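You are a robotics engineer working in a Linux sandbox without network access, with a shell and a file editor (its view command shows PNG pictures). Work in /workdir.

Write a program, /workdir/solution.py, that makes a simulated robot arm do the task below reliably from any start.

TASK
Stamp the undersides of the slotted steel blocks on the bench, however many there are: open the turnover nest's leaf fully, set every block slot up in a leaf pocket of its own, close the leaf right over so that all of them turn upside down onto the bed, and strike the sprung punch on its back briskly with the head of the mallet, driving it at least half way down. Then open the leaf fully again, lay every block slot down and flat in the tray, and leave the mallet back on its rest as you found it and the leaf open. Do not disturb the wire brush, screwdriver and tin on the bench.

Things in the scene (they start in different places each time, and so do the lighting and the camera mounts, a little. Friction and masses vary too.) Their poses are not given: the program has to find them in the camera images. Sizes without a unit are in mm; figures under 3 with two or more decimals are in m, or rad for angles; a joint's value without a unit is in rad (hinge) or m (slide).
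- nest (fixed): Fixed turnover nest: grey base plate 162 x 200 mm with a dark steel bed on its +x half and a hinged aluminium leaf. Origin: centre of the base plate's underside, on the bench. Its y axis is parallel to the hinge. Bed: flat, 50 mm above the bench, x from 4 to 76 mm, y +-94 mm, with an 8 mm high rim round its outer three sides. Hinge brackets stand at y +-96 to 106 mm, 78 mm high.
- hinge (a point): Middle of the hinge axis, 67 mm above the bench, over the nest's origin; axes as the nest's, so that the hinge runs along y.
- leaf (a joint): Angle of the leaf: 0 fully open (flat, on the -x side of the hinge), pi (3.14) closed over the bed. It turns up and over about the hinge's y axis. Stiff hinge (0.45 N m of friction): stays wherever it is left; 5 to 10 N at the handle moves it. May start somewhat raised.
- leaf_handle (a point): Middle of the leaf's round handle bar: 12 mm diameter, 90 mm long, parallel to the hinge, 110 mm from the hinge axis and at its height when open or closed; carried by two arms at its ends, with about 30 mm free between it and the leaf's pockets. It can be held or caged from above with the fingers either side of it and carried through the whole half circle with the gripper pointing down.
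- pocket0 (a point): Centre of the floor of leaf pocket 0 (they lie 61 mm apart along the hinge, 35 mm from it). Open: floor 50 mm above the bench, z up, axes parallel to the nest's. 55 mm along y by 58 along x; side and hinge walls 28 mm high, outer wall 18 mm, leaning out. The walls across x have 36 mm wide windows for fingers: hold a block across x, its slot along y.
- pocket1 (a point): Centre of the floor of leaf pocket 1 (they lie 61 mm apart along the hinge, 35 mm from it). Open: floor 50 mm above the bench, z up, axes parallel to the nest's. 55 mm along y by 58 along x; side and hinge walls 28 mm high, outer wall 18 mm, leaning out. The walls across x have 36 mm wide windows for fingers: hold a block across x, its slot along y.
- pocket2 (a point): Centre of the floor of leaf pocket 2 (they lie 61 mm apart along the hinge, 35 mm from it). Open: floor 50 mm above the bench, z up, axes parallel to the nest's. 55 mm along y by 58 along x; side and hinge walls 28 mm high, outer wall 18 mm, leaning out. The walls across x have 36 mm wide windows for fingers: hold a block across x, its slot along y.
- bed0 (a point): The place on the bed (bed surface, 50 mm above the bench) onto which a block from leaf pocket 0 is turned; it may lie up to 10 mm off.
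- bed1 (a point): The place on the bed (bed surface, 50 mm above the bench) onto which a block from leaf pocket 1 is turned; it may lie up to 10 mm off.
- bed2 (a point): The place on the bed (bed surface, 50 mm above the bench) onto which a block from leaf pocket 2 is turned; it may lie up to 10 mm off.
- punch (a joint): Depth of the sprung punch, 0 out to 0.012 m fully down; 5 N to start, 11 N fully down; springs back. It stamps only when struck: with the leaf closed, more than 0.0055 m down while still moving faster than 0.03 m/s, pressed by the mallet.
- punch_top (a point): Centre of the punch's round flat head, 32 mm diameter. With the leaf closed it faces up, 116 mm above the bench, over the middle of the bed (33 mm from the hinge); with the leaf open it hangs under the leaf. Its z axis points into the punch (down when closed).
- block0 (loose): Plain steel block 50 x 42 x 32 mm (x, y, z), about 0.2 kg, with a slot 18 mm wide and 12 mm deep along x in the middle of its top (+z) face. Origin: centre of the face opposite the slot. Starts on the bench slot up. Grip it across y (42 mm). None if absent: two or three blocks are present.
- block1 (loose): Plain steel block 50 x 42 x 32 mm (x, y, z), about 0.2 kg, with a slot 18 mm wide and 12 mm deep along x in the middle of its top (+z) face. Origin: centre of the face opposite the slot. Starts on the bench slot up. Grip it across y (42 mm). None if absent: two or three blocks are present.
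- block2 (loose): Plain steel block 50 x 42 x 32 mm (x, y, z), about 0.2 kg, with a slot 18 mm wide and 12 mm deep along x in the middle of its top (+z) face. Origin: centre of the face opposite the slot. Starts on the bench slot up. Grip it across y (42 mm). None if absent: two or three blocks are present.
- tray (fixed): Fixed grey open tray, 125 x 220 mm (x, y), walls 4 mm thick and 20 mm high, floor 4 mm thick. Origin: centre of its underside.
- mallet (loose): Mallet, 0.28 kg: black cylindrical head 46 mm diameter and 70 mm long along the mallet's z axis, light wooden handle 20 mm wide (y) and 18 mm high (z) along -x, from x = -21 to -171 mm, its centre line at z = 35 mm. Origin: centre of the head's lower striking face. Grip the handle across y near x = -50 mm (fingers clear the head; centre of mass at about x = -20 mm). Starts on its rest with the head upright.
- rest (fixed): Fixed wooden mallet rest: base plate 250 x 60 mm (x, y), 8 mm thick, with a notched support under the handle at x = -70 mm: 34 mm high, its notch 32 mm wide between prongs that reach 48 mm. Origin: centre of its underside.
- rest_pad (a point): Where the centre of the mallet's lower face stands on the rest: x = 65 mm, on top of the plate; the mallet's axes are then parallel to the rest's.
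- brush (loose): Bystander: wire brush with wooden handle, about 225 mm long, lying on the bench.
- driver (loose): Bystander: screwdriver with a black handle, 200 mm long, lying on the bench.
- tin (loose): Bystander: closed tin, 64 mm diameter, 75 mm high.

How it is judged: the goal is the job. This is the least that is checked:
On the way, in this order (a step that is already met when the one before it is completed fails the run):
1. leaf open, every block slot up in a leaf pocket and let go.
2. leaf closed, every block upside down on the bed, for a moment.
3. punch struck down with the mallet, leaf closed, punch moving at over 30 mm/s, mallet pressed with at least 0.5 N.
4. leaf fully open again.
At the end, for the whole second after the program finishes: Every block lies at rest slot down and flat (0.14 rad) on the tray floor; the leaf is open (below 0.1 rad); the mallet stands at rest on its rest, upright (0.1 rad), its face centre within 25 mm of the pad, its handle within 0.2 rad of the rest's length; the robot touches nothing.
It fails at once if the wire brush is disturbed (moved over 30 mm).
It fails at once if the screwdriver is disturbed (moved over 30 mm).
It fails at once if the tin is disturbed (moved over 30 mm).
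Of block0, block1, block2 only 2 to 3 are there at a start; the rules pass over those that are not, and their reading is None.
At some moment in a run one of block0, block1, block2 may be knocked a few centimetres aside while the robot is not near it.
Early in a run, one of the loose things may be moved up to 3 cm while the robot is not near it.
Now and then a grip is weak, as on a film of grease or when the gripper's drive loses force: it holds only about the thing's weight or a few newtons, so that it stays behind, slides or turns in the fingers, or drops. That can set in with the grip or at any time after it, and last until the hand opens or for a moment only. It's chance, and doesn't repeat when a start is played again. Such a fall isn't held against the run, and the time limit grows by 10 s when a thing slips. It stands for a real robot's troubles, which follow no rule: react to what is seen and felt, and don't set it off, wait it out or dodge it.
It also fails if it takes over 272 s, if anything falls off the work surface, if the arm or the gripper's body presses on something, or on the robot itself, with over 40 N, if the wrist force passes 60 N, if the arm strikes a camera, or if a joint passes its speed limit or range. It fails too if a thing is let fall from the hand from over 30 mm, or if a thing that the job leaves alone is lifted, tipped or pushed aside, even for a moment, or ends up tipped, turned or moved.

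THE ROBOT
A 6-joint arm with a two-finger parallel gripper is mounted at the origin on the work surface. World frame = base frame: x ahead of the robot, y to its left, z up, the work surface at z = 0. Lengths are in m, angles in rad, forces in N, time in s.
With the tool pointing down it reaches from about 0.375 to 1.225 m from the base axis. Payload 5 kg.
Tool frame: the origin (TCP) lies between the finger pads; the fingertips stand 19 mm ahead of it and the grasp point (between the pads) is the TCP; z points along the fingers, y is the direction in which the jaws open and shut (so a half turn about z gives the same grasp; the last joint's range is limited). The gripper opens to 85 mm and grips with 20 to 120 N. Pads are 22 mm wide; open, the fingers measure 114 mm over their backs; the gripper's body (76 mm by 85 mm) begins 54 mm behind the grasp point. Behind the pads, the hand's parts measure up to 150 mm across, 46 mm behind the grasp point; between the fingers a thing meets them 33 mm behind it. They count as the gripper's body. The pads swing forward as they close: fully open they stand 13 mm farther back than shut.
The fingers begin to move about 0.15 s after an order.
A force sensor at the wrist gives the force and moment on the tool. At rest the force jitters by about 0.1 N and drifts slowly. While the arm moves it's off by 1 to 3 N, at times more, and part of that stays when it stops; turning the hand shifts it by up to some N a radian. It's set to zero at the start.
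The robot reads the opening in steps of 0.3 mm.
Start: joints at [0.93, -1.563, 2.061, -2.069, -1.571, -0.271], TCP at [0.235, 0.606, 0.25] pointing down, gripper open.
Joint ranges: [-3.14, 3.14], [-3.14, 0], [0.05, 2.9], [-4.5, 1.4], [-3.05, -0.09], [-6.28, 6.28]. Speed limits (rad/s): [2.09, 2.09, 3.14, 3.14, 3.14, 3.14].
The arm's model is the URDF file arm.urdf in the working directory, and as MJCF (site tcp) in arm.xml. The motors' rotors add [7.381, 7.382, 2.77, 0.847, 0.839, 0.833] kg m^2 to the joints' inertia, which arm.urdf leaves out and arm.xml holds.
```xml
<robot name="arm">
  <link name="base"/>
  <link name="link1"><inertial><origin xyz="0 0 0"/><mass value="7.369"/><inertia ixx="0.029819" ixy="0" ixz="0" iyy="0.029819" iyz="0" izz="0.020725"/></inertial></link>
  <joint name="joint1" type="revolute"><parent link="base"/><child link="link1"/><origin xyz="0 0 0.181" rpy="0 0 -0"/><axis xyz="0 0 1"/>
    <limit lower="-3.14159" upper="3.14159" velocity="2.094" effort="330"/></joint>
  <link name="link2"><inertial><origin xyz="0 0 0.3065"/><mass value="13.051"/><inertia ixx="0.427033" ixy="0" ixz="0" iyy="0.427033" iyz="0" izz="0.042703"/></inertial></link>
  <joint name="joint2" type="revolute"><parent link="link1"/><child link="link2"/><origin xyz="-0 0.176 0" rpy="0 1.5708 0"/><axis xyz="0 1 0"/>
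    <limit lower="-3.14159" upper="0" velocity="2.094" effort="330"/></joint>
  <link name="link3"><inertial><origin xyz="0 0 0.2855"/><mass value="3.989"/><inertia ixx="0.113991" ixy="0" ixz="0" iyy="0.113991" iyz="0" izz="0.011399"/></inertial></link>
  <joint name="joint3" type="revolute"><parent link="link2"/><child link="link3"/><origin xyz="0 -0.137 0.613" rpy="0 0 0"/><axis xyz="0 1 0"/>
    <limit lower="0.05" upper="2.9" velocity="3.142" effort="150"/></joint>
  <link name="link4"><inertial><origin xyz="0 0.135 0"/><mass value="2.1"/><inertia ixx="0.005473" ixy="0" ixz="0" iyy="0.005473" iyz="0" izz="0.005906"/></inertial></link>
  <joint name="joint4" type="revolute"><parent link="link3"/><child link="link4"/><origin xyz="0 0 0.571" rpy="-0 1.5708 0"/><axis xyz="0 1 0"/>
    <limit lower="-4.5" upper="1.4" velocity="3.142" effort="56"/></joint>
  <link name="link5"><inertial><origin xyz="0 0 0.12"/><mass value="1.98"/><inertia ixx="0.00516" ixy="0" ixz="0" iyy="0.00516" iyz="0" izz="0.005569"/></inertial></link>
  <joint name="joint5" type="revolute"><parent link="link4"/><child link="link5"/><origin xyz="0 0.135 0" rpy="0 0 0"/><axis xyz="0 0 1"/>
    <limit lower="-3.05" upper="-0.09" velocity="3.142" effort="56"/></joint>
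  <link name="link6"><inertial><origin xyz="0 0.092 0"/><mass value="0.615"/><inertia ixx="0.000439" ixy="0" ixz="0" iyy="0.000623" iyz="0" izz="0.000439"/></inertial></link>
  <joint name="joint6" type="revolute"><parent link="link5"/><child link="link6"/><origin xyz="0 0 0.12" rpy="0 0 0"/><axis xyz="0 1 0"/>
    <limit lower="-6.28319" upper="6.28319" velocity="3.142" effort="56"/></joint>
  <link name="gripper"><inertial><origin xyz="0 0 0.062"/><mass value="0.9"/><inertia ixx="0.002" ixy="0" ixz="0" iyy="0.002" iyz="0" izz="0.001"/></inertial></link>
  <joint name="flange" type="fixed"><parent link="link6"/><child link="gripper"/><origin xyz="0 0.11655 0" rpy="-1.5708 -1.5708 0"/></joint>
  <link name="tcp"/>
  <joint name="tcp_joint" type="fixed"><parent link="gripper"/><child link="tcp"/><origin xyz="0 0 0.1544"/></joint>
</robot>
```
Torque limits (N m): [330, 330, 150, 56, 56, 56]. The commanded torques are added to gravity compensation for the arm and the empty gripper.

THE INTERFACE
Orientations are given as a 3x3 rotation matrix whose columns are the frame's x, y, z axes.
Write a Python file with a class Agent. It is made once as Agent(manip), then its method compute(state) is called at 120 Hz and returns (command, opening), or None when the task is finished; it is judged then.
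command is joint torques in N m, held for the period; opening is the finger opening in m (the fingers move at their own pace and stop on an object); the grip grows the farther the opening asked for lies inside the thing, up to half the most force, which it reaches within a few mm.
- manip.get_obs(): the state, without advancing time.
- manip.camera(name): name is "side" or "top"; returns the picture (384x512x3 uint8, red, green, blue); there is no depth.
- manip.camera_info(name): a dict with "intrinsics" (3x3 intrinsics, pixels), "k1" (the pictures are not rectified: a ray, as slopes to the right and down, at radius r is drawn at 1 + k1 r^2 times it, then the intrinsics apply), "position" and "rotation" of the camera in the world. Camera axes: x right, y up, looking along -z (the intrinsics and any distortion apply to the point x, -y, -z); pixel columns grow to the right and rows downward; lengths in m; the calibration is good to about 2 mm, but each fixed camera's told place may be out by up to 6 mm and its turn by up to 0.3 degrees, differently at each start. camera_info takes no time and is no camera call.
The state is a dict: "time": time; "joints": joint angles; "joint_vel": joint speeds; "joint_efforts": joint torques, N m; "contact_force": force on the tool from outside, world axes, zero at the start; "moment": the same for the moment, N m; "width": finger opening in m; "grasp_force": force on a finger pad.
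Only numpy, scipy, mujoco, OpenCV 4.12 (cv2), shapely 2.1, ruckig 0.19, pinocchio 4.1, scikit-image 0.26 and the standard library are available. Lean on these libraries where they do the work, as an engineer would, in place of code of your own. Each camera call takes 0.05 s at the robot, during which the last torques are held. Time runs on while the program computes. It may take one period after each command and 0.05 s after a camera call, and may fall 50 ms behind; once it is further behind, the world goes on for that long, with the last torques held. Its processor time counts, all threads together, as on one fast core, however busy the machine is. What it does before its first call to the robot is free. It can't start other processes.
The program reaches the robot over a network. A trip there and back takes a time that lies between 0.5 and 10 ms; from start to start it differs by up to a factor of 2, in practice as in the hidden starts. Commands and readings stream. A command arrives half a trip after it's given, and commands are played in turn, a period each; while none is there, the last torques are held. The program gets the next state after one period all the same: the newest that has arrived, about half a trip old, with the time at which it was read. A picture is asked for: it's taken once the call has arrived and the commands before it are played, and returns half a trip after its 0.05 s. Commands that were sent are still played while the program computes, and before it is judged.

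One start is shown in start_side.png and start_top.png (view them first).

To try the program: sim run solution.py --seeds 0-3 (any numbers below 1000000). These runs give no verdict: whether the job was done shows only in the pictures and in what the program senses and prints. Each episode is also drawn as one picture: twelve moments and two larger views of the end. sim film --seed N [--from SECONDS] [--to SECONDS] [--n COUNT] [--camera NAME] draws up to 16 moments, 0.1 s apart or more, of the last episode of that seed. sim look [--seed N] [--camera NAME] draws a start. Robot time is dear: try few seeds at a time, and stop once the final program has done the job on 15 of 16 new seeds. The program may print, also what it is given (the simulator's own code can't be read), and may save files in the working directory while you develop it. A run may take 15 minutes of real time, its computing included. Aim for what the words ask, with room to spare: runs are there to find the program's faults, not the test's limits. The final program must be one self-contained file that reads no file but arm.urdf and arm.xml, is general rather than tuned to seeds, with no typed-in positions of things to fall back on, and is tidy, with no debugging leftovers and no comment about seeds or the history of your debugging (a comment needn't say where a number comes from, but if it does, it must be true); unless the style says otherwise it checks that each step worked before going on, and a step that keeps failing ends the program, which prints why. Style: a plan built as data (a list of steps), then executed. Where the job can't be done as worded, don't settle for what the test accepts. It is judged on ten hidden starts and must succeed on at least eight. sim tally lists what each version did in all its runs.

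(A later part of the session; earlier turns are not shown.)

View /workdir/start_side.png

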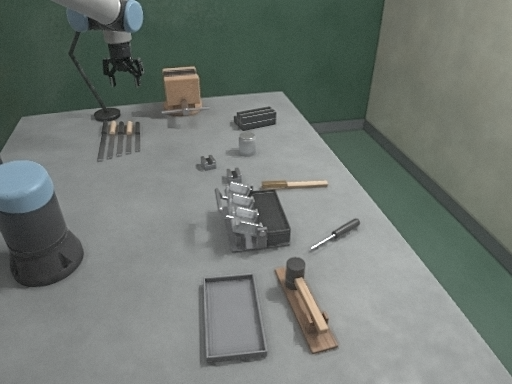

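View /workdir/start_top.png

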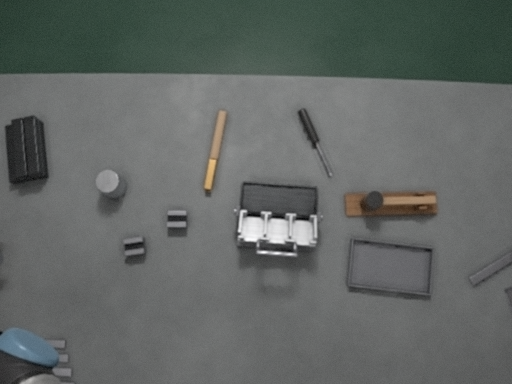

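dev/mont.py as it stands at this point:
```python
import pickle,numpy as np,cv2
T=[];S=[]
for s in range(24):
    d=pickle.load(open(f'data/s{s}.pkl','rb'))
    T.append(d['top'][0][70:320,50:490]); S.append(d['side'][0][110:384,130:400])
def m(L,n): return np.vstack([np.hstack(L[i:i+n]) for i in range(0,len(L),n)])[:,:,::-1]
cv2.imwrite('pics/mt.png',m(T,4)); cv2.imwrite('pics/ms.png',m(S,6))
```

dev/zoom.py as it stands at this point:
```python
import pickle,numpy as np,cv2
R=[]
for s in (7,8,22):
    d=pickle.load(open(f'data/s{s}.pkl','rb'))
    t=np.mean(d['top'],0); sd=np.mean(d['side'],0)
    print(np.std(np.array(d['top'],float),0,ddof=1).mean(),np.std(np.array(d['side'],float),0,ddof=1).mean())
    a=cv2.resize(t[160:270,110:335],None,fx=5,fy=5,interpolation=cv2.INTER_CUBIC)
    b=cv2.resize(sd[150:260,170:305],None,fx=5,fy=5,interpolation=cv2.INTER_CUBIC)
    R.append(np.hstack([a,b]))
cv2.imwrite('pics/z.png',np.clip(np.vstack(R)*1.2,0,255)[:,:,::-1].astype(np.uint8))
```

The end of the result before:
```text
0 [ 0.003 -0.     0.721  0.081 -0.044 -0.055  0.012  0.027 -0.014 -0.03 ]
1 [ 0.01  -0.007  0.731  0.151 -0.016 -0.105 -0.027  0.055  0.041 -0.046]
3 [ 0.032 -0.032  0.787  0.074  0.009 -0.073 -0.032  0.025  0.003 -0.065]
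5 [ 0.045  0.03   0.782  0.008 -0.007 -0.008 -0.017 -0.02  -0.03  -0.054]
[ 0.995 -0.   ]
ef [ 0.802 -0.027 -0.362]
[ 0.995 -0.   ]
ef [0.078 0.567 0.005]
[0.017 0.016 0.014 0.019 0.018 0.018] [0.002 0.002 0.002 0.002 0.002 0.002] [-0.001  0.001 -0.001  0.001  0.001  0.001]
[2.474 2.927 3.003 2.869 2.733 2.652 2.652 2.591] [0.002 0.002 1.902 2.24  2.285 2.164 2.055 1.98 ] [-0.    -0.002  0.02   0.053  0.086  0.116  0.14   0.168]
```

```bash
cd /workdir; cat > dev/o.py <<'E'
import pickle,numpy as np,cv2
def proj(info,P):
    c=(P-info['position'])@info['rotation']; x=c[...,0]/-c[...,2]; y=-c[...,1]/-c[...,2]
    f=1+info['k1']*(x*x+y*y); K=info['intrinsics']
    return np.stack([K[0,0]*x*f+K[0,2],K[1,1]*y*f+K[1,2]],-1)
def ortho(im,info,z,c,yaw,xs,ys):
    X,Y=np.meshgrid(xs,ys); P=np.stack([c[0]+X*np.cos(yaw)-Y*np.sin(yaw),c[1]+X*np.sin(yaw)+Y*np.cos(yaw),0*X+z],-1)
    return cv2.remap(im,proj(info,P).astype(np.float32),None,cv2.INTER_CUBIC)
from scipy.optimize import minimize
out=[];out2=[]
xs=np.arange(-.13,.11,.001); ys=np.arange(-.12,.12,.001)
for s in range(24):
    d=pickle.load(open(f'data/s{s}.pkl','rb')); im=np.mean(d['top'],0).astype(np.float32); g=im.mean(2); I=d['top_info']
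    def cost(p):
        c=p[:2]/1e3; y=p[2]/100
        a=ortho(g,I,.058,c,y,np.array([.077,.085]),np.arange(-.09,.09,.003)); b=ortho(g,I,.058,c,y,np.arange(.02,.075,.003),np.array([-.103,-.095,.095,.103]))
        return (a[:,0]-a[:,1]).mean()+(b[1]+b[2]-b[0]-b[3]).mean()
    o=ortho(g,I,.058,(.65,0),0,np.arange(-.2,.2,.002),np.arange(-.2,.2,.002)); o=cv2.blur(o,(30,90)); r,c=np.unravel_index(o.argmin(),o.shape)
    c0=np.array([450+2*c-42,-200+2*r,0.])
    p=min((c0+[a,b,y] for a in range(-20,21,4) for b in range(-16,17,4) for y in range(-24,25,4)),key=cost)
    p=minimize(cost,p,method='Nelder-Mead',options=dict(initial_simplex=p+np.r_[np.zeros((1,3)),2*np.eye(3)])).x
    print(s,p.round(1),cost(p))
    out.append(ortho(im,I,.058,p[:2]/1e3,p[2]/100,xs,ys))
A=cv2.resize(np.median(out,0),None,fx=4,fy=4,interpolation=cv2.INTER_CUBIC)*1.5
for k in range(-120,120,10):
    cv2.line(A,((k+130)*4+2,0),((k+130)*4+2,12),(255,0,0));cv2.putText(A,str(k),((k+130)*4-10,25),0,.35,(255,0,0));cv2.line(A,(0,(k+120)*4+2),(12,(k+120)*4+2),(255,0,0));cv2.putText(A,str(k),(14,(k+120)*4+5),0,.35,(255,0,0))
B=np.vstack([np.hstack(out[i:i+4]) for i in range(0,16,4)])*1.3
cv2.imwrite('pics/z.png',np.hstack([A,B]).clip(0,255)[:,:,::-1].astype(np.uint8))
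E
python dev/o.py
```

View /workdir/pics/z.png

```text
0 [584.4   5.1 -19.9] -133.33493
1 [570.4  51.   18. ] -86.71103
2 [574.2   4.  -15.7] -150.35902
3 [562.6  -2.7   3.9] -170.58955
4 [584.1  18.9 -16.5] -127.48957
5 [592.4  31.1   1.5] -131.82806
6 [574.7   7.3  -5.3] -117.93437
7 [578.2  37.2 -10. ] -185.33356
8 [574.2  15.3   8.1] -122.96622
9 [596.2   6.3  11.3] -153.92162
10 [590.6   1.1 -14.2] -89.12045
11 [555.2  18.2 -18.5] -119.80402
12 [568.   49.1 -14.3] -155.4597
13 [593.5  37.8  -9.2] -119.21238
14 [585.   15.7  14.6] -160.65112
15 [582.7  39.9 -18.7] -105.58862
16 [575.2  10.4  -6.4] -174.4736
17 [589.7   0.    2. ] -113.10216
18 [571.3  32.8 -16.5] -121.5228
19 [577.4  50.5 -17.8] -127.1638
20 [566.5   9.8   3. ] -94.98066
21 [591.1  28.3 -16.4] -141.55688
22 [569.   -3.2   6. ] -144.55902
23 [408.3  68.8 -16.2] -99.344086
```

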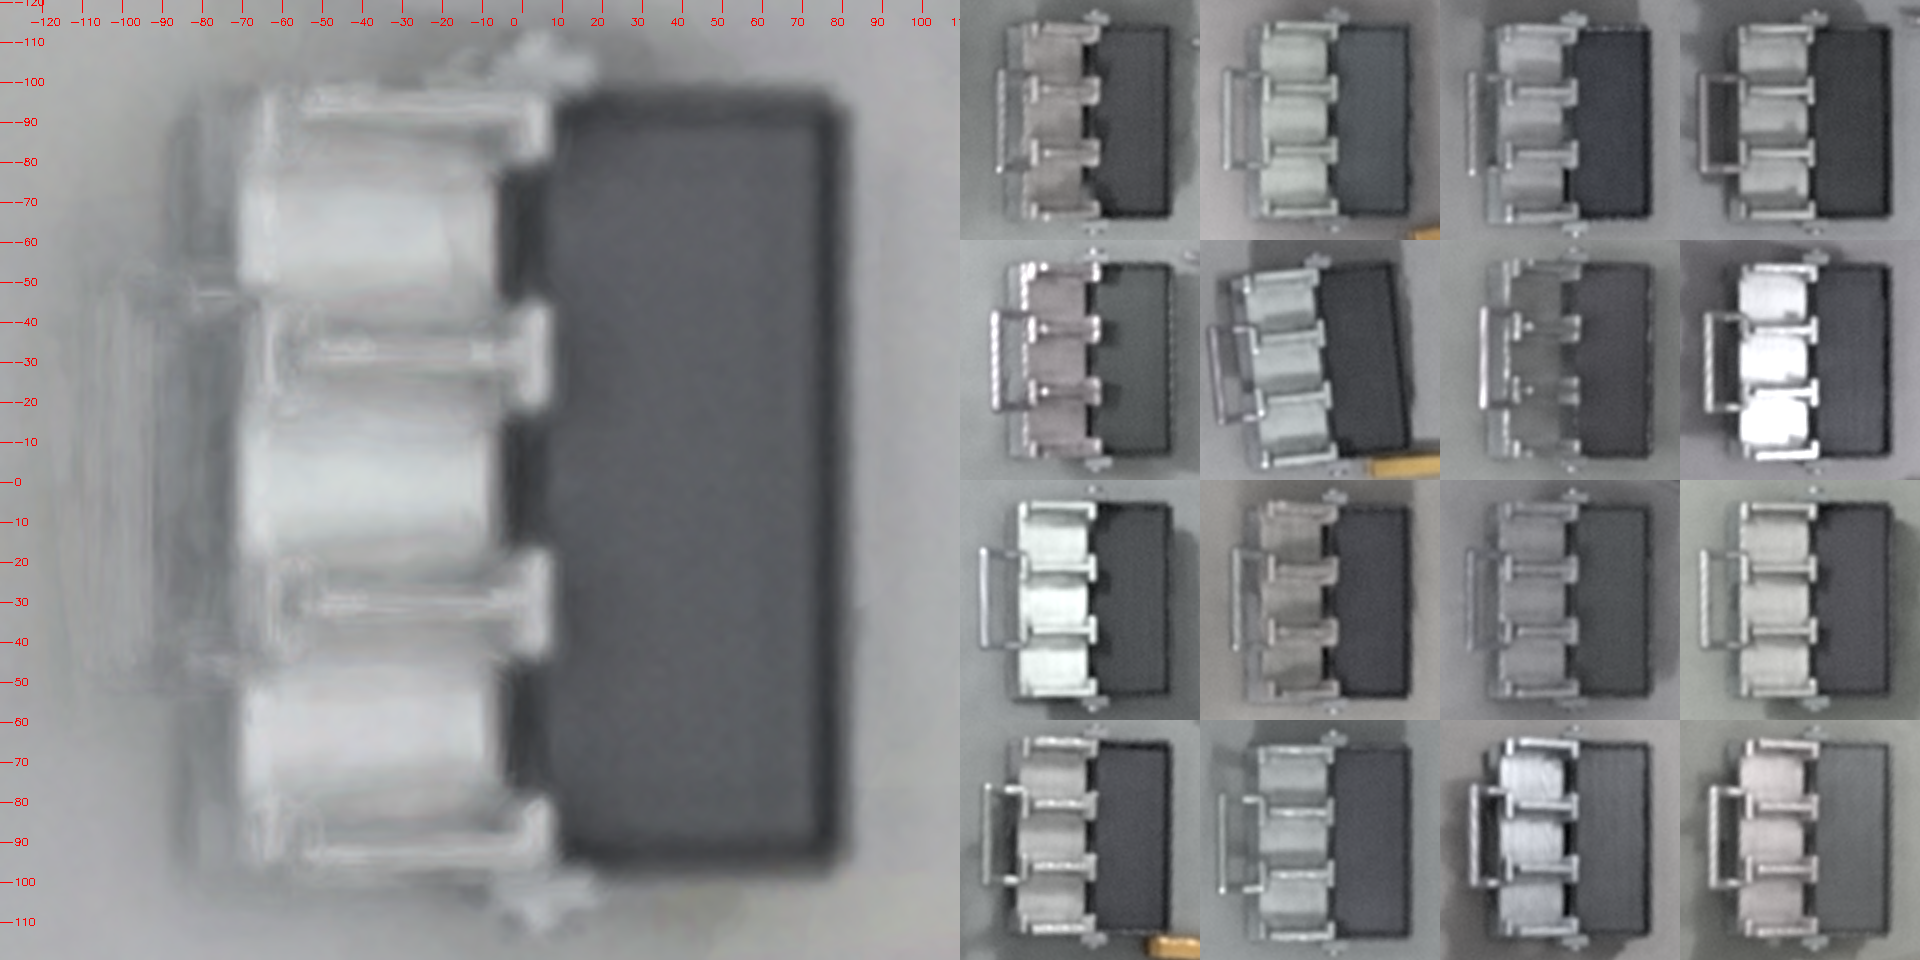

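```bash
cd /workdir; cat > dev/vis.py <<'E'
import cv2
import numpy as np
from scipy.optimize import least_squares
from scipy.spatial.transform import Rotation
cv2.setNumThreads(1)
MM = 1e-3

def rot(axis, angle):
    return Rotation.from_rotvec(np.eye(3)["xyz".index(axis)] * angle).as_matrix()

class Mesh:
    """Quadrilateral faces; faces of one shade (same material and normal) look alike."""
    shade_numbers = {}

    def __init__(self, quads, normals, shades):
        self.quads, self.normals, self.shades = quads, normals, shades

    @classmethod
    def prism(cls, material, outline, low, high, axis="z"):
        ring = np.array(outline, float)
        n = len(ring)
        a, b = np.c_[ring, np.full(n, low)], np.c_[ring, np.full(n, high)]
        quads = [[a[i], a[(i + 1) % n], b[(i + 1) % n], b[i]] for i in range(n)]
        quads += [cap[[0, i, i + 1, i + 2]] for cap in (a, b) for i in range(1, n - 2, 2)]
        quads = np.roll(quads, "zxy".index(axis), axis=2) * MM
        normals = np.cross(quads[:, 2] - quads[:, 0], quads[:, 3] - quads[:, 1])
        normals *= np.sign(np.sum(normals * (quads.mean(1) - quads.mean((0, 1))), 1))[:, None]
        normals /= np.linalg.norm(normals, axis=1)[:, None]
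        numbers = cls.shade_numbers
        shades = [numbers.setdefault((material, *np.round(v * 1.4)), len(numbers) + 2) for v in normals]
        return cls(quads, normals, np.array(shades))

    @classmethod
    def box(cls, material, x, y, z):
        return cls.prism(material, [(x[0], y[0]), (x[1], y[0]), (x[1], y[1]), (x[0], y[1])], *z)

    @classmethod
    def rod(cls, material, centre, radius, span, axis="z", sides=16):
        t = np.arange(sides) * 2 * np.pi / sides + np.pi / sides
        return cls.prism(material, np.c_[np.cos(t), np.sin(t)] * radius * 1.01 + centre, *span, axis)

    @classmethod
    def join(cls, parts):
        return cls(*(np.concatenate([getattr(p, k) for p in parts]) for k in ("quads", "normals", "shades")))

    def placed(self, position, turn):
        return Mesh(self.quads @ turn.T + position, self.normals @ turn.T, self.shades)

G=dict(rx=80,ry=98,rin=94,fx0=-68,fx1=-3,fy=94.5,hw=3,ow=-64,wx=-64,ay=47,bx=10,base=6,px=81)
def nest_mesh(G=G):
    box = Mesh.box
    parts = [box("base", (-G['px'], G['px']), (-100, 100), (0, G['base'])), box("bed", (4, G['rx']), (-G['ry'], G['ry']), (G['base'], 50)),
             box("rim", (G['rx']-4, G['rx']), (-G['ry'], G['ry']), (50, 58))]
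    for s in (-1, 1):
        parts += [box("rim", (4, G['rx']-4), (G['rin'] * s, G['ry'] * s), (50, 58)),
                  box("bracket", (-G['bx'], G['bx']), (96 * s, 106 * s), (0, 78))]
    return Mesh.join(parts)

def leaf_mesh(G=G):
    box = Mesh.box
    parts = [box("floor", (G['fx0'], G['fx1']), (-G['fy'], G['fy']), (-22, -17)), Mesh.rod("bar", (0, -110), 6, (-45, 45), "y", 8),
             Mesh.rod("punch", (-33, 0), 16, (-49, -43))]
    for y in (-91.5, -30.5, 30.5, 91.5):
        posts = (max(y - 12.5, -G['fy']), min(y + 12.5, G['fy']))
        parts += [box("wall", (G['wx'], -6), (y - 3, y + 3), (-17, 11)), box("wall", (-6, -6+G['hw']), posts, (-17, 11)),
                  box("post", (G['ow']-4, G['ow']), posts, (-17, 1))]
    parts += [box("arm", (-110, -66), (y - 3, y + 3), (-6, 0)) for y in (-G['ay'], G['ay'])]
    return Mesh.join(parts)

class Camera:
    def __init__(self, info, blur):
        self.k, self.k1 = np.array(info["intrinsics"]), info["k1"]
        self.position, self.turn = np.array(info["position"], float), np.array(info["rotation"])
        self.blur, self.image = blur, None

    def project(self, points):
        local = (points - self.position) @ self.turn
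        depth = -local[..., 2]
        ray = local[..., :2] * (1, -1) / depth[..., None]
        ray = ray * (1 + self.k1 * np.sum(ray ** 2, -1, keepdims=True))
        return ray * np.diag(self.k)[:2] + self.k[:2, 2], depth

    def draw(self, mesh, window, fine, light=None, floor=0.0):
        """Shade number of each of fine x fine samples per pixel: 0 is background, 1 is shadow."""
        corner, size = window
        def samples(points):
            pixels, depth = self.project(points)
            return (pixels - corner + 0.5) * fine - 0.5, depth
        shades = np.zeros(size[::-1] * fine, np.int32)
        nearness = np.zeros(shades.shape, np.float32)
        if light is not None:
            slant = np.r_[light, -1.0]
            lit = mesh.quads[mesh.normals @ slant < 0]
            for quad in samples(lit + (lit[..., 2:] - floor) * slant)[0]:
                cv2.fillConvexPoly(shades, np.round(quad * 16).astype(np.int32), 1, shift=4)
        facing = np.sum(mesh.normals * (self.position - mesh.quads[:, 0]), 1) > 0.01
        quads, depth = samples(mesh.quads[facing])
        planes = (np.linalg.pinv(np.dstack([quads, np.ones_like(depth)])) @ (1 / depth[..., None]))[..., 0].astype(np.float32)
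        lows = np.maximum(np.floor(quads.min(1)), 0).astype(int)
        highs = np.minimum(np.ceil(quads.max(1)) + 1, size * fine).astype(int)
        outlines = np.round((quads - lows[:, None]) * 16).astype(np.int32)
        index = np.arange(max(shades.shape), dtype=np.float32)
        for outline, (a, b, c), (u0, v0), (u1, v1), shade in zip(outlines, planes, lows, highs, mesh.shades[facing]):
            if u1 > u0 and v1 > v0:
                inside = cv2.fillConvexPoly(np.zeros((v1 - v0, u1 - u0), np.uint8), outline, 1, shift=4)
                near = (a * index[u0:u1] + (b * index[v0:v1] + c)[:, None]) * inside
                front = near > nearness[v0:v1, u0:u1]
                np.copyto(nearness[v0:v1, u0:u1], near, where=front)
                np.copyto(shades[v0:v1, u0:u1], shade, where=front)
        return shades

class Patch:
    """The pixels round a thing, to be explained by a drawing of it whose colours are left free."""
    def __init__(self, camera, mesh, margin, fine=4, floor=0.):
        self.camera, self.fine, self.floor = camera, fine, floor
        pixels = camera.project(mesh.quads)[0].reshape(-1, 2)
        limit = np.array(camera.image.shape[1::-1])
        low = np.clip(pixels.min(0) - margin, 0, limit - 8).astype(int)
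        high = np.clip(pixels.max(0) + margin + 1, low + 8, limit).astype(int)
        self.window = low, high - low
        w, h = high - low
        hull = cv2.convexHull(np.round(pixels - low).astype(np.int32))
        mask = cv2.fillConvexPoly(np.zeros((h, w), np.uint8), hull, 1)
        self.mask = cv2.polylines(mask, [hull], True, 1, 2 * margin).astype(bool)
        self.colours = camera.image[low[1]:high[1], low[0]:high[0]][self.mask]
        v, u = np.nonzero(self.mask)
        self.slopes = np.c_[u / w - 0.5, v / h - 0.5].astype(np.float32)
        self.pixel = np.kron(np.arange(h * w).reshape(h, w), np.ones((fine, fine), int))

    def residual(self, mesh, light=None):
        shades = self.camera.draw(mesh, self.window, self.fine, light, self.floor)
        used = np.flatnonzero(np.bincount(shades.ravel()))
        column = np.zeros(used[-1] + 1, int)
        column[used] = np.arange(len(used))
        cover = np.bincount((self.pixel * len(used) + column[shades]).ravel(), minlength=self.mask.size * len(used))
        cover = cover.reshape(*self.mask.shape, -1).astype(np.float32) / self.fine ** 2
        cover = cv2.GaussianBlur(cover, (5, 5), self.camera.blur).reshape(cover.shape)[self.mask]
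        basis = np.c_[cover, self.slopes * cover[:, :1]]
        mean = self.colours.mean(0)
        self.tones = np.linalg.solve(basis.T @ basis + 0.05 * np.eye(basis.shape[1], dtype=np.float32), basis.T @ (self.colours - mean))
        self.used = used
        self.r = basis @ self.tones + mean - self.colours
        return self.r.ravel()

def misfit(residual):
    return np.mean(np.sqrt(1 + (residual / 6) ** 2) - 1)

def refine(residual, start, steps, rounds=8):
    """Robust least squares; the drawing is discrete, so derivatives are taken over whole steps."""
    start, steps, n = np.array(start, float), np.array(steps), len(start)
    last = {}
    def at(u):
        last["r"] = residual(start + u * steps).astype(float)
        return last["r"]
    def slope(u):
        here = last["r"]
        last["side"] = side = -last.get("side", 1)
        return np.stack([(residual(start + (u + side * e) * steps) - here) * side for e in np.eye(n)], 1)
    fit = least_squares(lambda u: at(u - 2), np.full(n, 2.0), lambda u: slope(u - 2), loss="soft_l1", f_scale=6, max_nfev=rounds, ftol=1e-3, xtol=1e-2)
    return start + (fit.x - 2) * steps, misfit(fit.fun)
E
cat > dev/tn.py <<'E'
from vis import *
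import pickle,time
def load(s):
    d=pickle.load(open(f'data/s{s}.pkl','rb')); C={}
    for n,b in (('top',.85),('side',.45)):
        C[n]=Camera(d[n+'_info'],b); C[n].image=np.mean(d[n],0).astype(np.float32)
    return C['top'],C['side']
def show(p,k=4):
    a=np.zeros(p.mask.shape+(3,));b=a.copy(); a[p.mask]=p.colours; b[p.mask]=p.colours+p.r
    return cv2.resize(np.hstack([a,b])*1.3,None,fx=k,fy=k,interpolation=cv2.INTER_CUBIC).clip(0,255)[:,:,::-1].astype(np.uint8)
def sheet(fn,L,n):
    h=max(a.shape[0] for a in L);w=max(a.shape[1] for a in L)
    L=[np.pad(a,((0,h-a.shape[0]),(0,w-a.shape[1]),(0,0))) for a in L]; L+=[0*L[0]]*(-len(L)%n)
    cv2.imwrite(fn,np.vstack([np.hstack(L[i:i+n]) for i in range(0,len(L),n)]))
def model(p,N,L):
    return Mesh.join([N,L.placed([0,0,.067],rot('y',p[3]))]).placed([p[0],p[1],0],rot('z',p[2]))
init={0:(584.4,5.1,-19.9),1:(570.4,51,18),2:(574.2,4,-15.7),3:(562.6,-2.7,3.9),4:(584.1,18.9,-16.5),6:(574.7,7.3,-5.3),7:(578.2,37.2,-10),8:(574.2,15.3,8.1),10:(590.6,1.1,-14.2),12:(568,49.1,-14.3)}
if __name__=='__main__':
  N,L=nest_mesh(),leaf_mesh(); out=[]; R={}
  for s,i in init.items():
    top,side=load(s); t=time.process_time()
    p=np.r_[np.array(i)/[1e3,1e3,100],.35]
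    P=Patch(top,model(p,N,L),7,3); m=model(p,N,L)
    l=min(((a,b) for a in np.arange(-.9,1,.3) for b in np.arange(-.9,1,.3)),key=lambda l:misfit(P.residual(m,l)))
    q,c=refine(lambda p:P.residual(model(p,N,L),p[4:]),np.r_[p,l],[.001,.001,.01,.03,.05,.05],12)
    S=Patch(side,model(q,N,L),9,3)
    f=lambda u:S.residual(model([u[0],u[1],q[2],u[2]],N,L),q[4:])
    u,c2=min((refine(f,[q[0],q[1],a],[.001,.002,.02],10) for a in (.2,.35,.5,.65)),key=lambda r:r[1]); f(u)
    print(s,q.round(4),round(c,2),(u-q[[0,1,3]]).round(4),round(c2,2),round(time.process_time()-t,2))
    R[s]=(q,u); out+=[show(P,4),show(S,4)]
  pickle.dump(R,open('data/nf.pkl','wb'))
  sheet('pics/z.png',out[:8],2)
E
OMP_NUM_THREADS=1 python dev/tn.py
```

View /workdir/pics/z.png

```text
0 [ 0.5848  0.0056 -0.1993  0.4185  0.4218 -0.7942] 0.64 [-0.003  -0.0018 -0.0068] 1.96 0.91
1 [ 0.5716  0.0515  0.1799  0.2923  0.7583 -0.6044] 0.57 [ 0.0043 -0.0106 -0.1242] 1.72 1.55
2 [ 0.5753  0.0055 -0.1613  0.3996 -0.3486 -0.9257] 0.71 [-0.0017  0.0051 -0.0482] 2.67 1.11
3 [ 0.5636 -0.0022  0.0385  0.3219 -0.5479 -0.6413] 0.96 [-0.0006 -0.0019 -0.1612] 2.62 0.82
4 [ 0.5839  0.0191 -0.174   0.3256  0.7837  0.1119] 0.88 [ 0.0053 -0.0025  0.0849] 1.11 1.06
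6 [ 0.576   0.0069 -0.0606  0.4804  0.5086 -0.0696] 0.59 [0.0046 0.0055 0.0994] 0.64 1.26
7 [ 0.5807  0.038  -0.1078  0.2066 -0.9787 -0.3102] 1.18 [-0.0029  0.0029 -0.0244] 1.48 0.88
8 [0.5759 0.0166 0.0747 0.2454 0.7037 0.7964] 1.0 [-0.0013 -0.0069 -0.049 ] 1.24 1.05
10 [ 0.5909  0.0008 -0.1449  0.3553  0.2828  0.5976] 0.52 [0.0004 0.0042 0.1034] 0.98 0.85
12 [ 0.5687  0.0456 -0.1266  0.2822 -0.222   0.7583] 0.93 [-0.0064 -0.0011 -0.0962] 1.55 1.43
```

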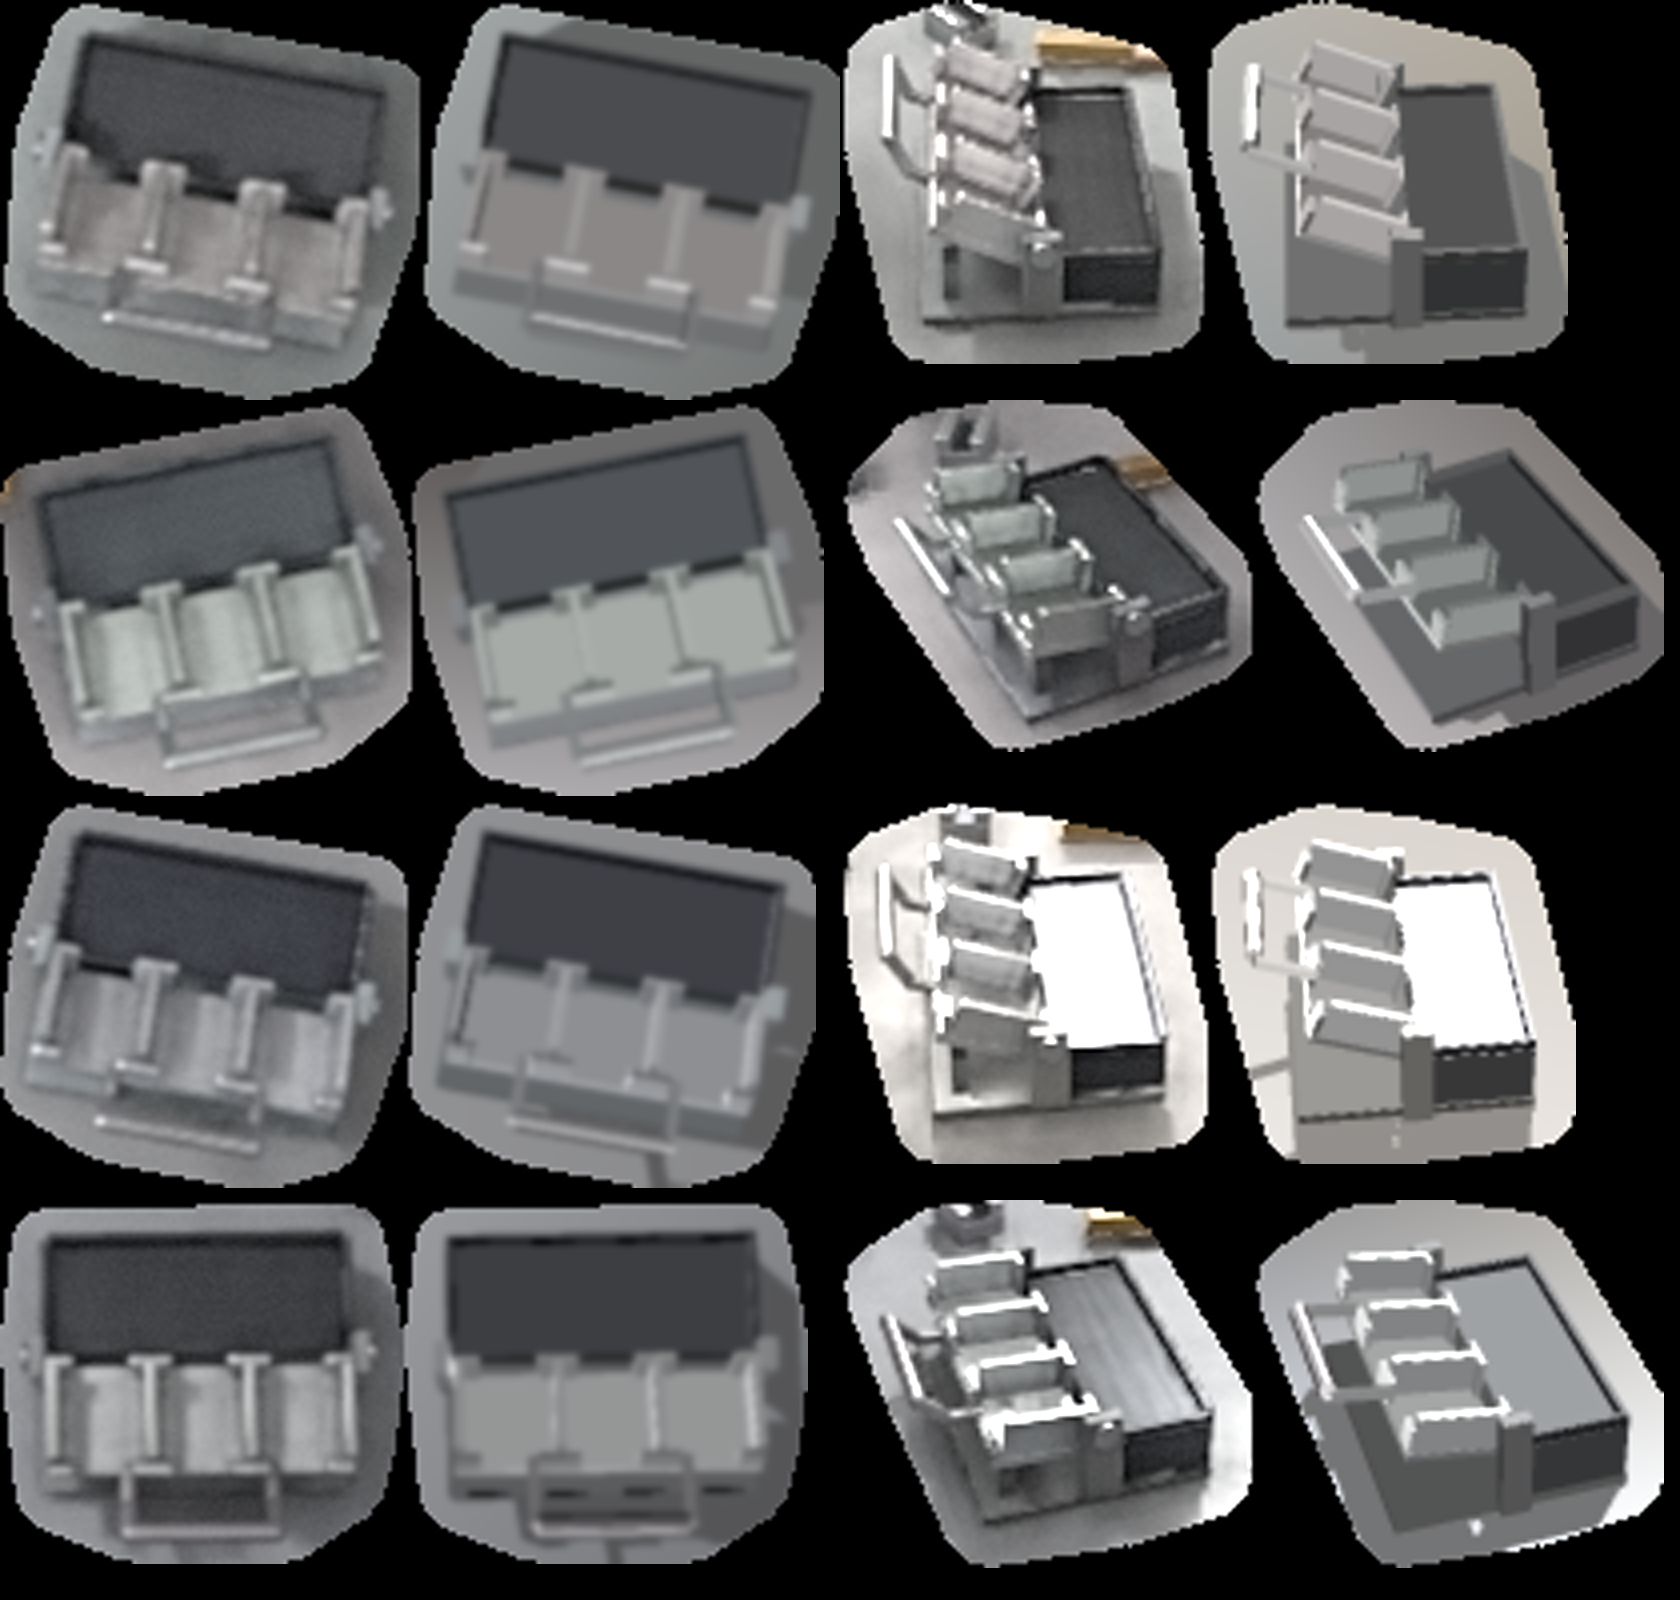

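```bash
cd /workdir; cat > dev/geo.py <<'E'
from tn import *
from multiprocessing import Pool
G=dict(rx=80,ry=98,rin=94,rt=4,fx0=-68,fx1=-3,fy=94.5,ft=5,hw=3,ow=-64,ot=4,wx=-64,ay=45,aw=3,az=-20,ax=-85,az2=-16,at=5,bx=12,base=6,sx=-40,sw=6,sy=85,pin=112,pr=6,bar=45,wt=3,pw=12.5,oz=1)
def nm(G):
    box = Mesh.box
    parts = [box("base", (-81, 81), (-100, 100), (0, G['base'])), box("bed", (4, G['rx']), (-G['ry'], G['ry']), (G['base'], 50)),
             box("rim", (G['rx']-G['rt'], G['rx']), (-G['ry'], G['ry']), (50, 58)),box("stop",(G['sx']-G['sw'],G['sx']+G['sw']),(-G['sy'],G['sy']),(G['base'],45))]
    for s in (-1, 1):
        parts += [box("rim", (4, G['rx']-G['rt']), (G['rin'] * s, G['ry'] * s), (50, 58)),
                  box("bracket", (-G['bx'], G['bx']), (96 * s, 106 * s), (0, 78)),Mesh.rod("pin",(67,0),G['pr'],(106*s,G['pin']*s),"y",6)]
    return Mesh.join(parts)
def lm(G):
    box = Mesh.box
    parts = [box("floor", (G['fx0'], G['fx1']), (-G['fy'], G['fy']), (-17-G['ft'], -17)), Mesh.rod("bar", (0, -110), 6, (-G['bar'], G['bar']), "y", 6),
             Mesh.rod("punch", (-33, 0), 16, (-49, -43))]
    for y in (-91.5, -30.5, 30.5, 91.5):
        posts = (max(y - G['pw'], -G['fy']), min(y + G['pw'], G['fy']))
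        parts += [box("wall", (G['wx'], -6), (y - G['wt'], y + G['wt']), (-17, 11)), box("wall", (-6, -6+G['hw']), posts, (-17, 11)),
                  box("post", (G['ow']-G['ot'], G['ow']), posts, (-17, G['oz']))]
    t=G['at']/2
    for y in (-G['ay'], G['ay']):
        for (x0,z0),(x1,z1) in (((-66,G['az']),(G['ax'],G['az2'])),((G['ax'],G['az2']),(-110,0))):
            parts.append(Mesh.prism("arm",[(z0-t,x0),(z0+t,x0),(z1+t,x1),(z1-t,x1)],y-G['aw'],y+G['aw'],"y"))
    return Mesh.join(parts)
R=pickle.load(open('data/nf.pkl','rb')); C={s:load(s) for s in R}
def repose(a):
    s,G,(q,u)=a; N,L=nm(G),lm(G); top,side=C[s]
    P=Patch(top,model(q,N,L),7,4);S=Patch(side,model(q,N,L),7,4)
    f=lambda v:np.r_[P.residual(model(v,N,L),v[4:6]),.6*S.residual(model([v[6],v[7],v[2],v[3]],N,L),v[4:6])]
    v,c=min((refine(f,np.r_[q[:3],a,q[4:6],u[0],u[1]],[.001,.001,.01,.02,.05,.05,.001,.002],14) for a in (q[3]-.07,q[3],q[3]+.07)),key=lambda r:r[1])
    return s,(v[:6],np.r_[v[6:],v[3]])
PP={}
def cost(a):
    G,R,R0=a; N,L=nm(G),lm(G); c=0
    for s,(q,u) in R.items():
        top,side=C[s]
        if s not in PP: m=model(R0[s][0],nest_mesh(),leaf_mesh()); PP[s]=Patch(top,m,7,5),Patch(side,m,7,5)
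        P,S=PP[s]
        c+=misfit(P.residual(model(q,N,L),q[4:6]))+.5*misfit(S.residual(model([u[0],u[1],q[2],u[2]],N,L),q[4:6]))
    return c/len(R)
if __name__=='__main__':
  R0=dict(R)
  with Pool(4) as p:
    for it in range(4):
        R=dict(p.map(repose,[(s,G,R[s]) for s in R])); best=cost((G,R,R0))
        for k in G:
            ds=np.array([-3,-1,1,3])*(1 if it<2 else .5)*(3 if k in('sx','sy','ax') else 1)
            Gs=[{**G,k:float(G[k]+d)} for d in ds if not(k in('rt','ft','hw','ot','aw','at','sw','pr','wt','base') and G[k]+d<1) and not(k=='rin' and G[k]+d>=G['ry']) and not(k=='ry' and G[k]+d<=G['rin'])]
            cs=p.map(cost,[(g,R,R0) for g in Gs])
            if min(cs)<best: best=min(cs);G=Gs[int(np.argmin(cs))]
        print(best,G,flush=True)
  out=[];N,L=nm(G),lm(G)
  for s,(q,u) in R.items():
    print(s,q.round(4),(u[:2]-q[:2]).round(4)); P,S=PP[s]; P.residual(model(q,N,L),q[4:6]);S.residual(model([u[0],u[1],q[2],u[2]],N,L),q[4:6]); out+=[show(P),show(S)]
  sheet('pics/z.png',out[2:4]+out[6:8]+out[12:16],2)
E
time OMP_NUM_THREADS=1 python dev/geo.py
```

View /workdir/pics/z.png

```text
1.4942596 {'rx': 80, 'ry': 98, 'rin': 93.0, 'rt': 5.0, 'fx0': -68, 'fx1': -2.0, 'fy': 94.5, 'ft': 8.0, 'hw': 4.0, 'ow': -67.0, 'ot': 3.0, 'wx': -64, 'ay': 45, 'aw': 4.0, 'az': -19.0, 'ax': -88.0, 'az2': -17.0, 'at': 6.0, 'bx': 13.0, 'base': 9.0, 'sx': -49.0, 'sw': 9.0, 'sy': 94.0, 'pin': 109.0, 'pr': 9.0, 'bar': 48.0, 'wt': 4.0, 'pw': 13.5, 'oz': 2.0}
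1.4349959 {'rx': 80, 'ry': 97.0, 'rin': 93.0, 'rt': 5.0, 'fx0': -68, 'fx1': -2.0, 'fy': 94.5, 'ft': 8.0, 'hw': 5.0, 'ow': -67.0, 'ot': 3.0, 'wx': -64, 'ay': 45, 'aw': 5.0, 'az': -19.0, 'ax': -88.0, 'az2': -18.0, 'at': 6.0, 'bx': 13.0, 'base': 9.0, 'sx': -52.0, 'sw': 12.0, 'sy': 85.0, 'pin': 109.0, 'pr': 9.0, 'bar': 47.0, 'wt': 4.0, 'pw': 13.5, 'oz': 1.0}
1.4144127 {'rx': 80.5, 'ry': 97.5, 'rin': 91.5, 'rt': 5.5, 'fx0': -67.5, 'fx1': -2.0, 'fy': 94.5, 'ft': 8.5, 'hw': 5.0, 'ow': -67.0, 'ot': 3.0, 'wx': -64, 'ay': 44.5, 'aw': 4.5, 'az': -17.5, 'ax': -86.5, 'az2': -18.0, 'at': 6.0, 'bx': 13.5, 'base': 9.5, 'sx': -50.5, 'sw': 13.5, 'sy': 86.5, 'pin': 109.0, 'pr': 9.0, 'bar': 47.5, 'wt': 4.0, 'pw': 13.5, 'oz': 0.5}
1.4079379 {'rx': 80.5, 'ry': 97.5, 'rin': 91.5, 'rt': 5.0, 'fx0': -67.5, 'fx1': -2.0, 'fy': 94.5, 'ft': 8.0, 'hw': 5.0, 'ow': -67.0, 'ot': 3.0, 'wx': -63.5, 'ay': 45.0, 'aw': 4.5, 'az': -17.0, 'ax': -86.5, 'az2': -18.5, 'at': 6.0, 'bx': 13.5, 'base': 9.5, 'sx': -49.0, 'sw': 15.0, 'sy': 86.5, 'pin': 109.0, 'pr': 9.0, 'bar': 48.0, 'wt': 4.0, 'pw': 13.5, 'oz': 0.5}
0 [ 0.5851  0.0065 -0.1968  0.4842  0.4237 -0.8454] [-0.0062 -0.0028]
1 [ 0.5714  0.0512  0.1767  0.2353  0.7557 -0.5998] [ 0.0059 -0.0162]
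2 [ 0.5755  0.0068 -0.164   0.3493 -0.383  -1.1724] [-0.002   0.0043]
3 [ 5.642e-01  4.000e-04  3.120e-02  4.640e-02 -6.316e-01 -7.728e-01] [-0.0004 -0.0021]
4 [ 0.5836  0.0186 -0.1722  0.4067  0.8088  0.1273] [ 0.0054 -0.0023]
6 [ 0.5758  0.0073 -0.0508  0.6044  0.536  -0.0913] [0.0048 0.006 ]
7 [ 0.5801  0.038  -0.1041  0.1911 -0.9052 -0.3192] [-0.0031  0.003 ]
8 [0.5752 0.0156 0.075  0.166  0.6473 0.7116] [-0.0018 -0.0067]
10 [ 0.5909  0.001  -0.1424  0.3395  0.2006  0.3338] [-0.0006  0.0074]
12 [ 0.5681  0.0447 -0.1275  0.1945 -0.2309  0.9663] [-0.0073 -0.0006]
/workdir/dev/vis.py:28: RuntimeWarning: invalid value encountered in divide
  normals /= np.linalg.norm(normals, axis=1)[:, None]

real	0m39.229s
user	2m12.766s
sys	0m1.275s
```

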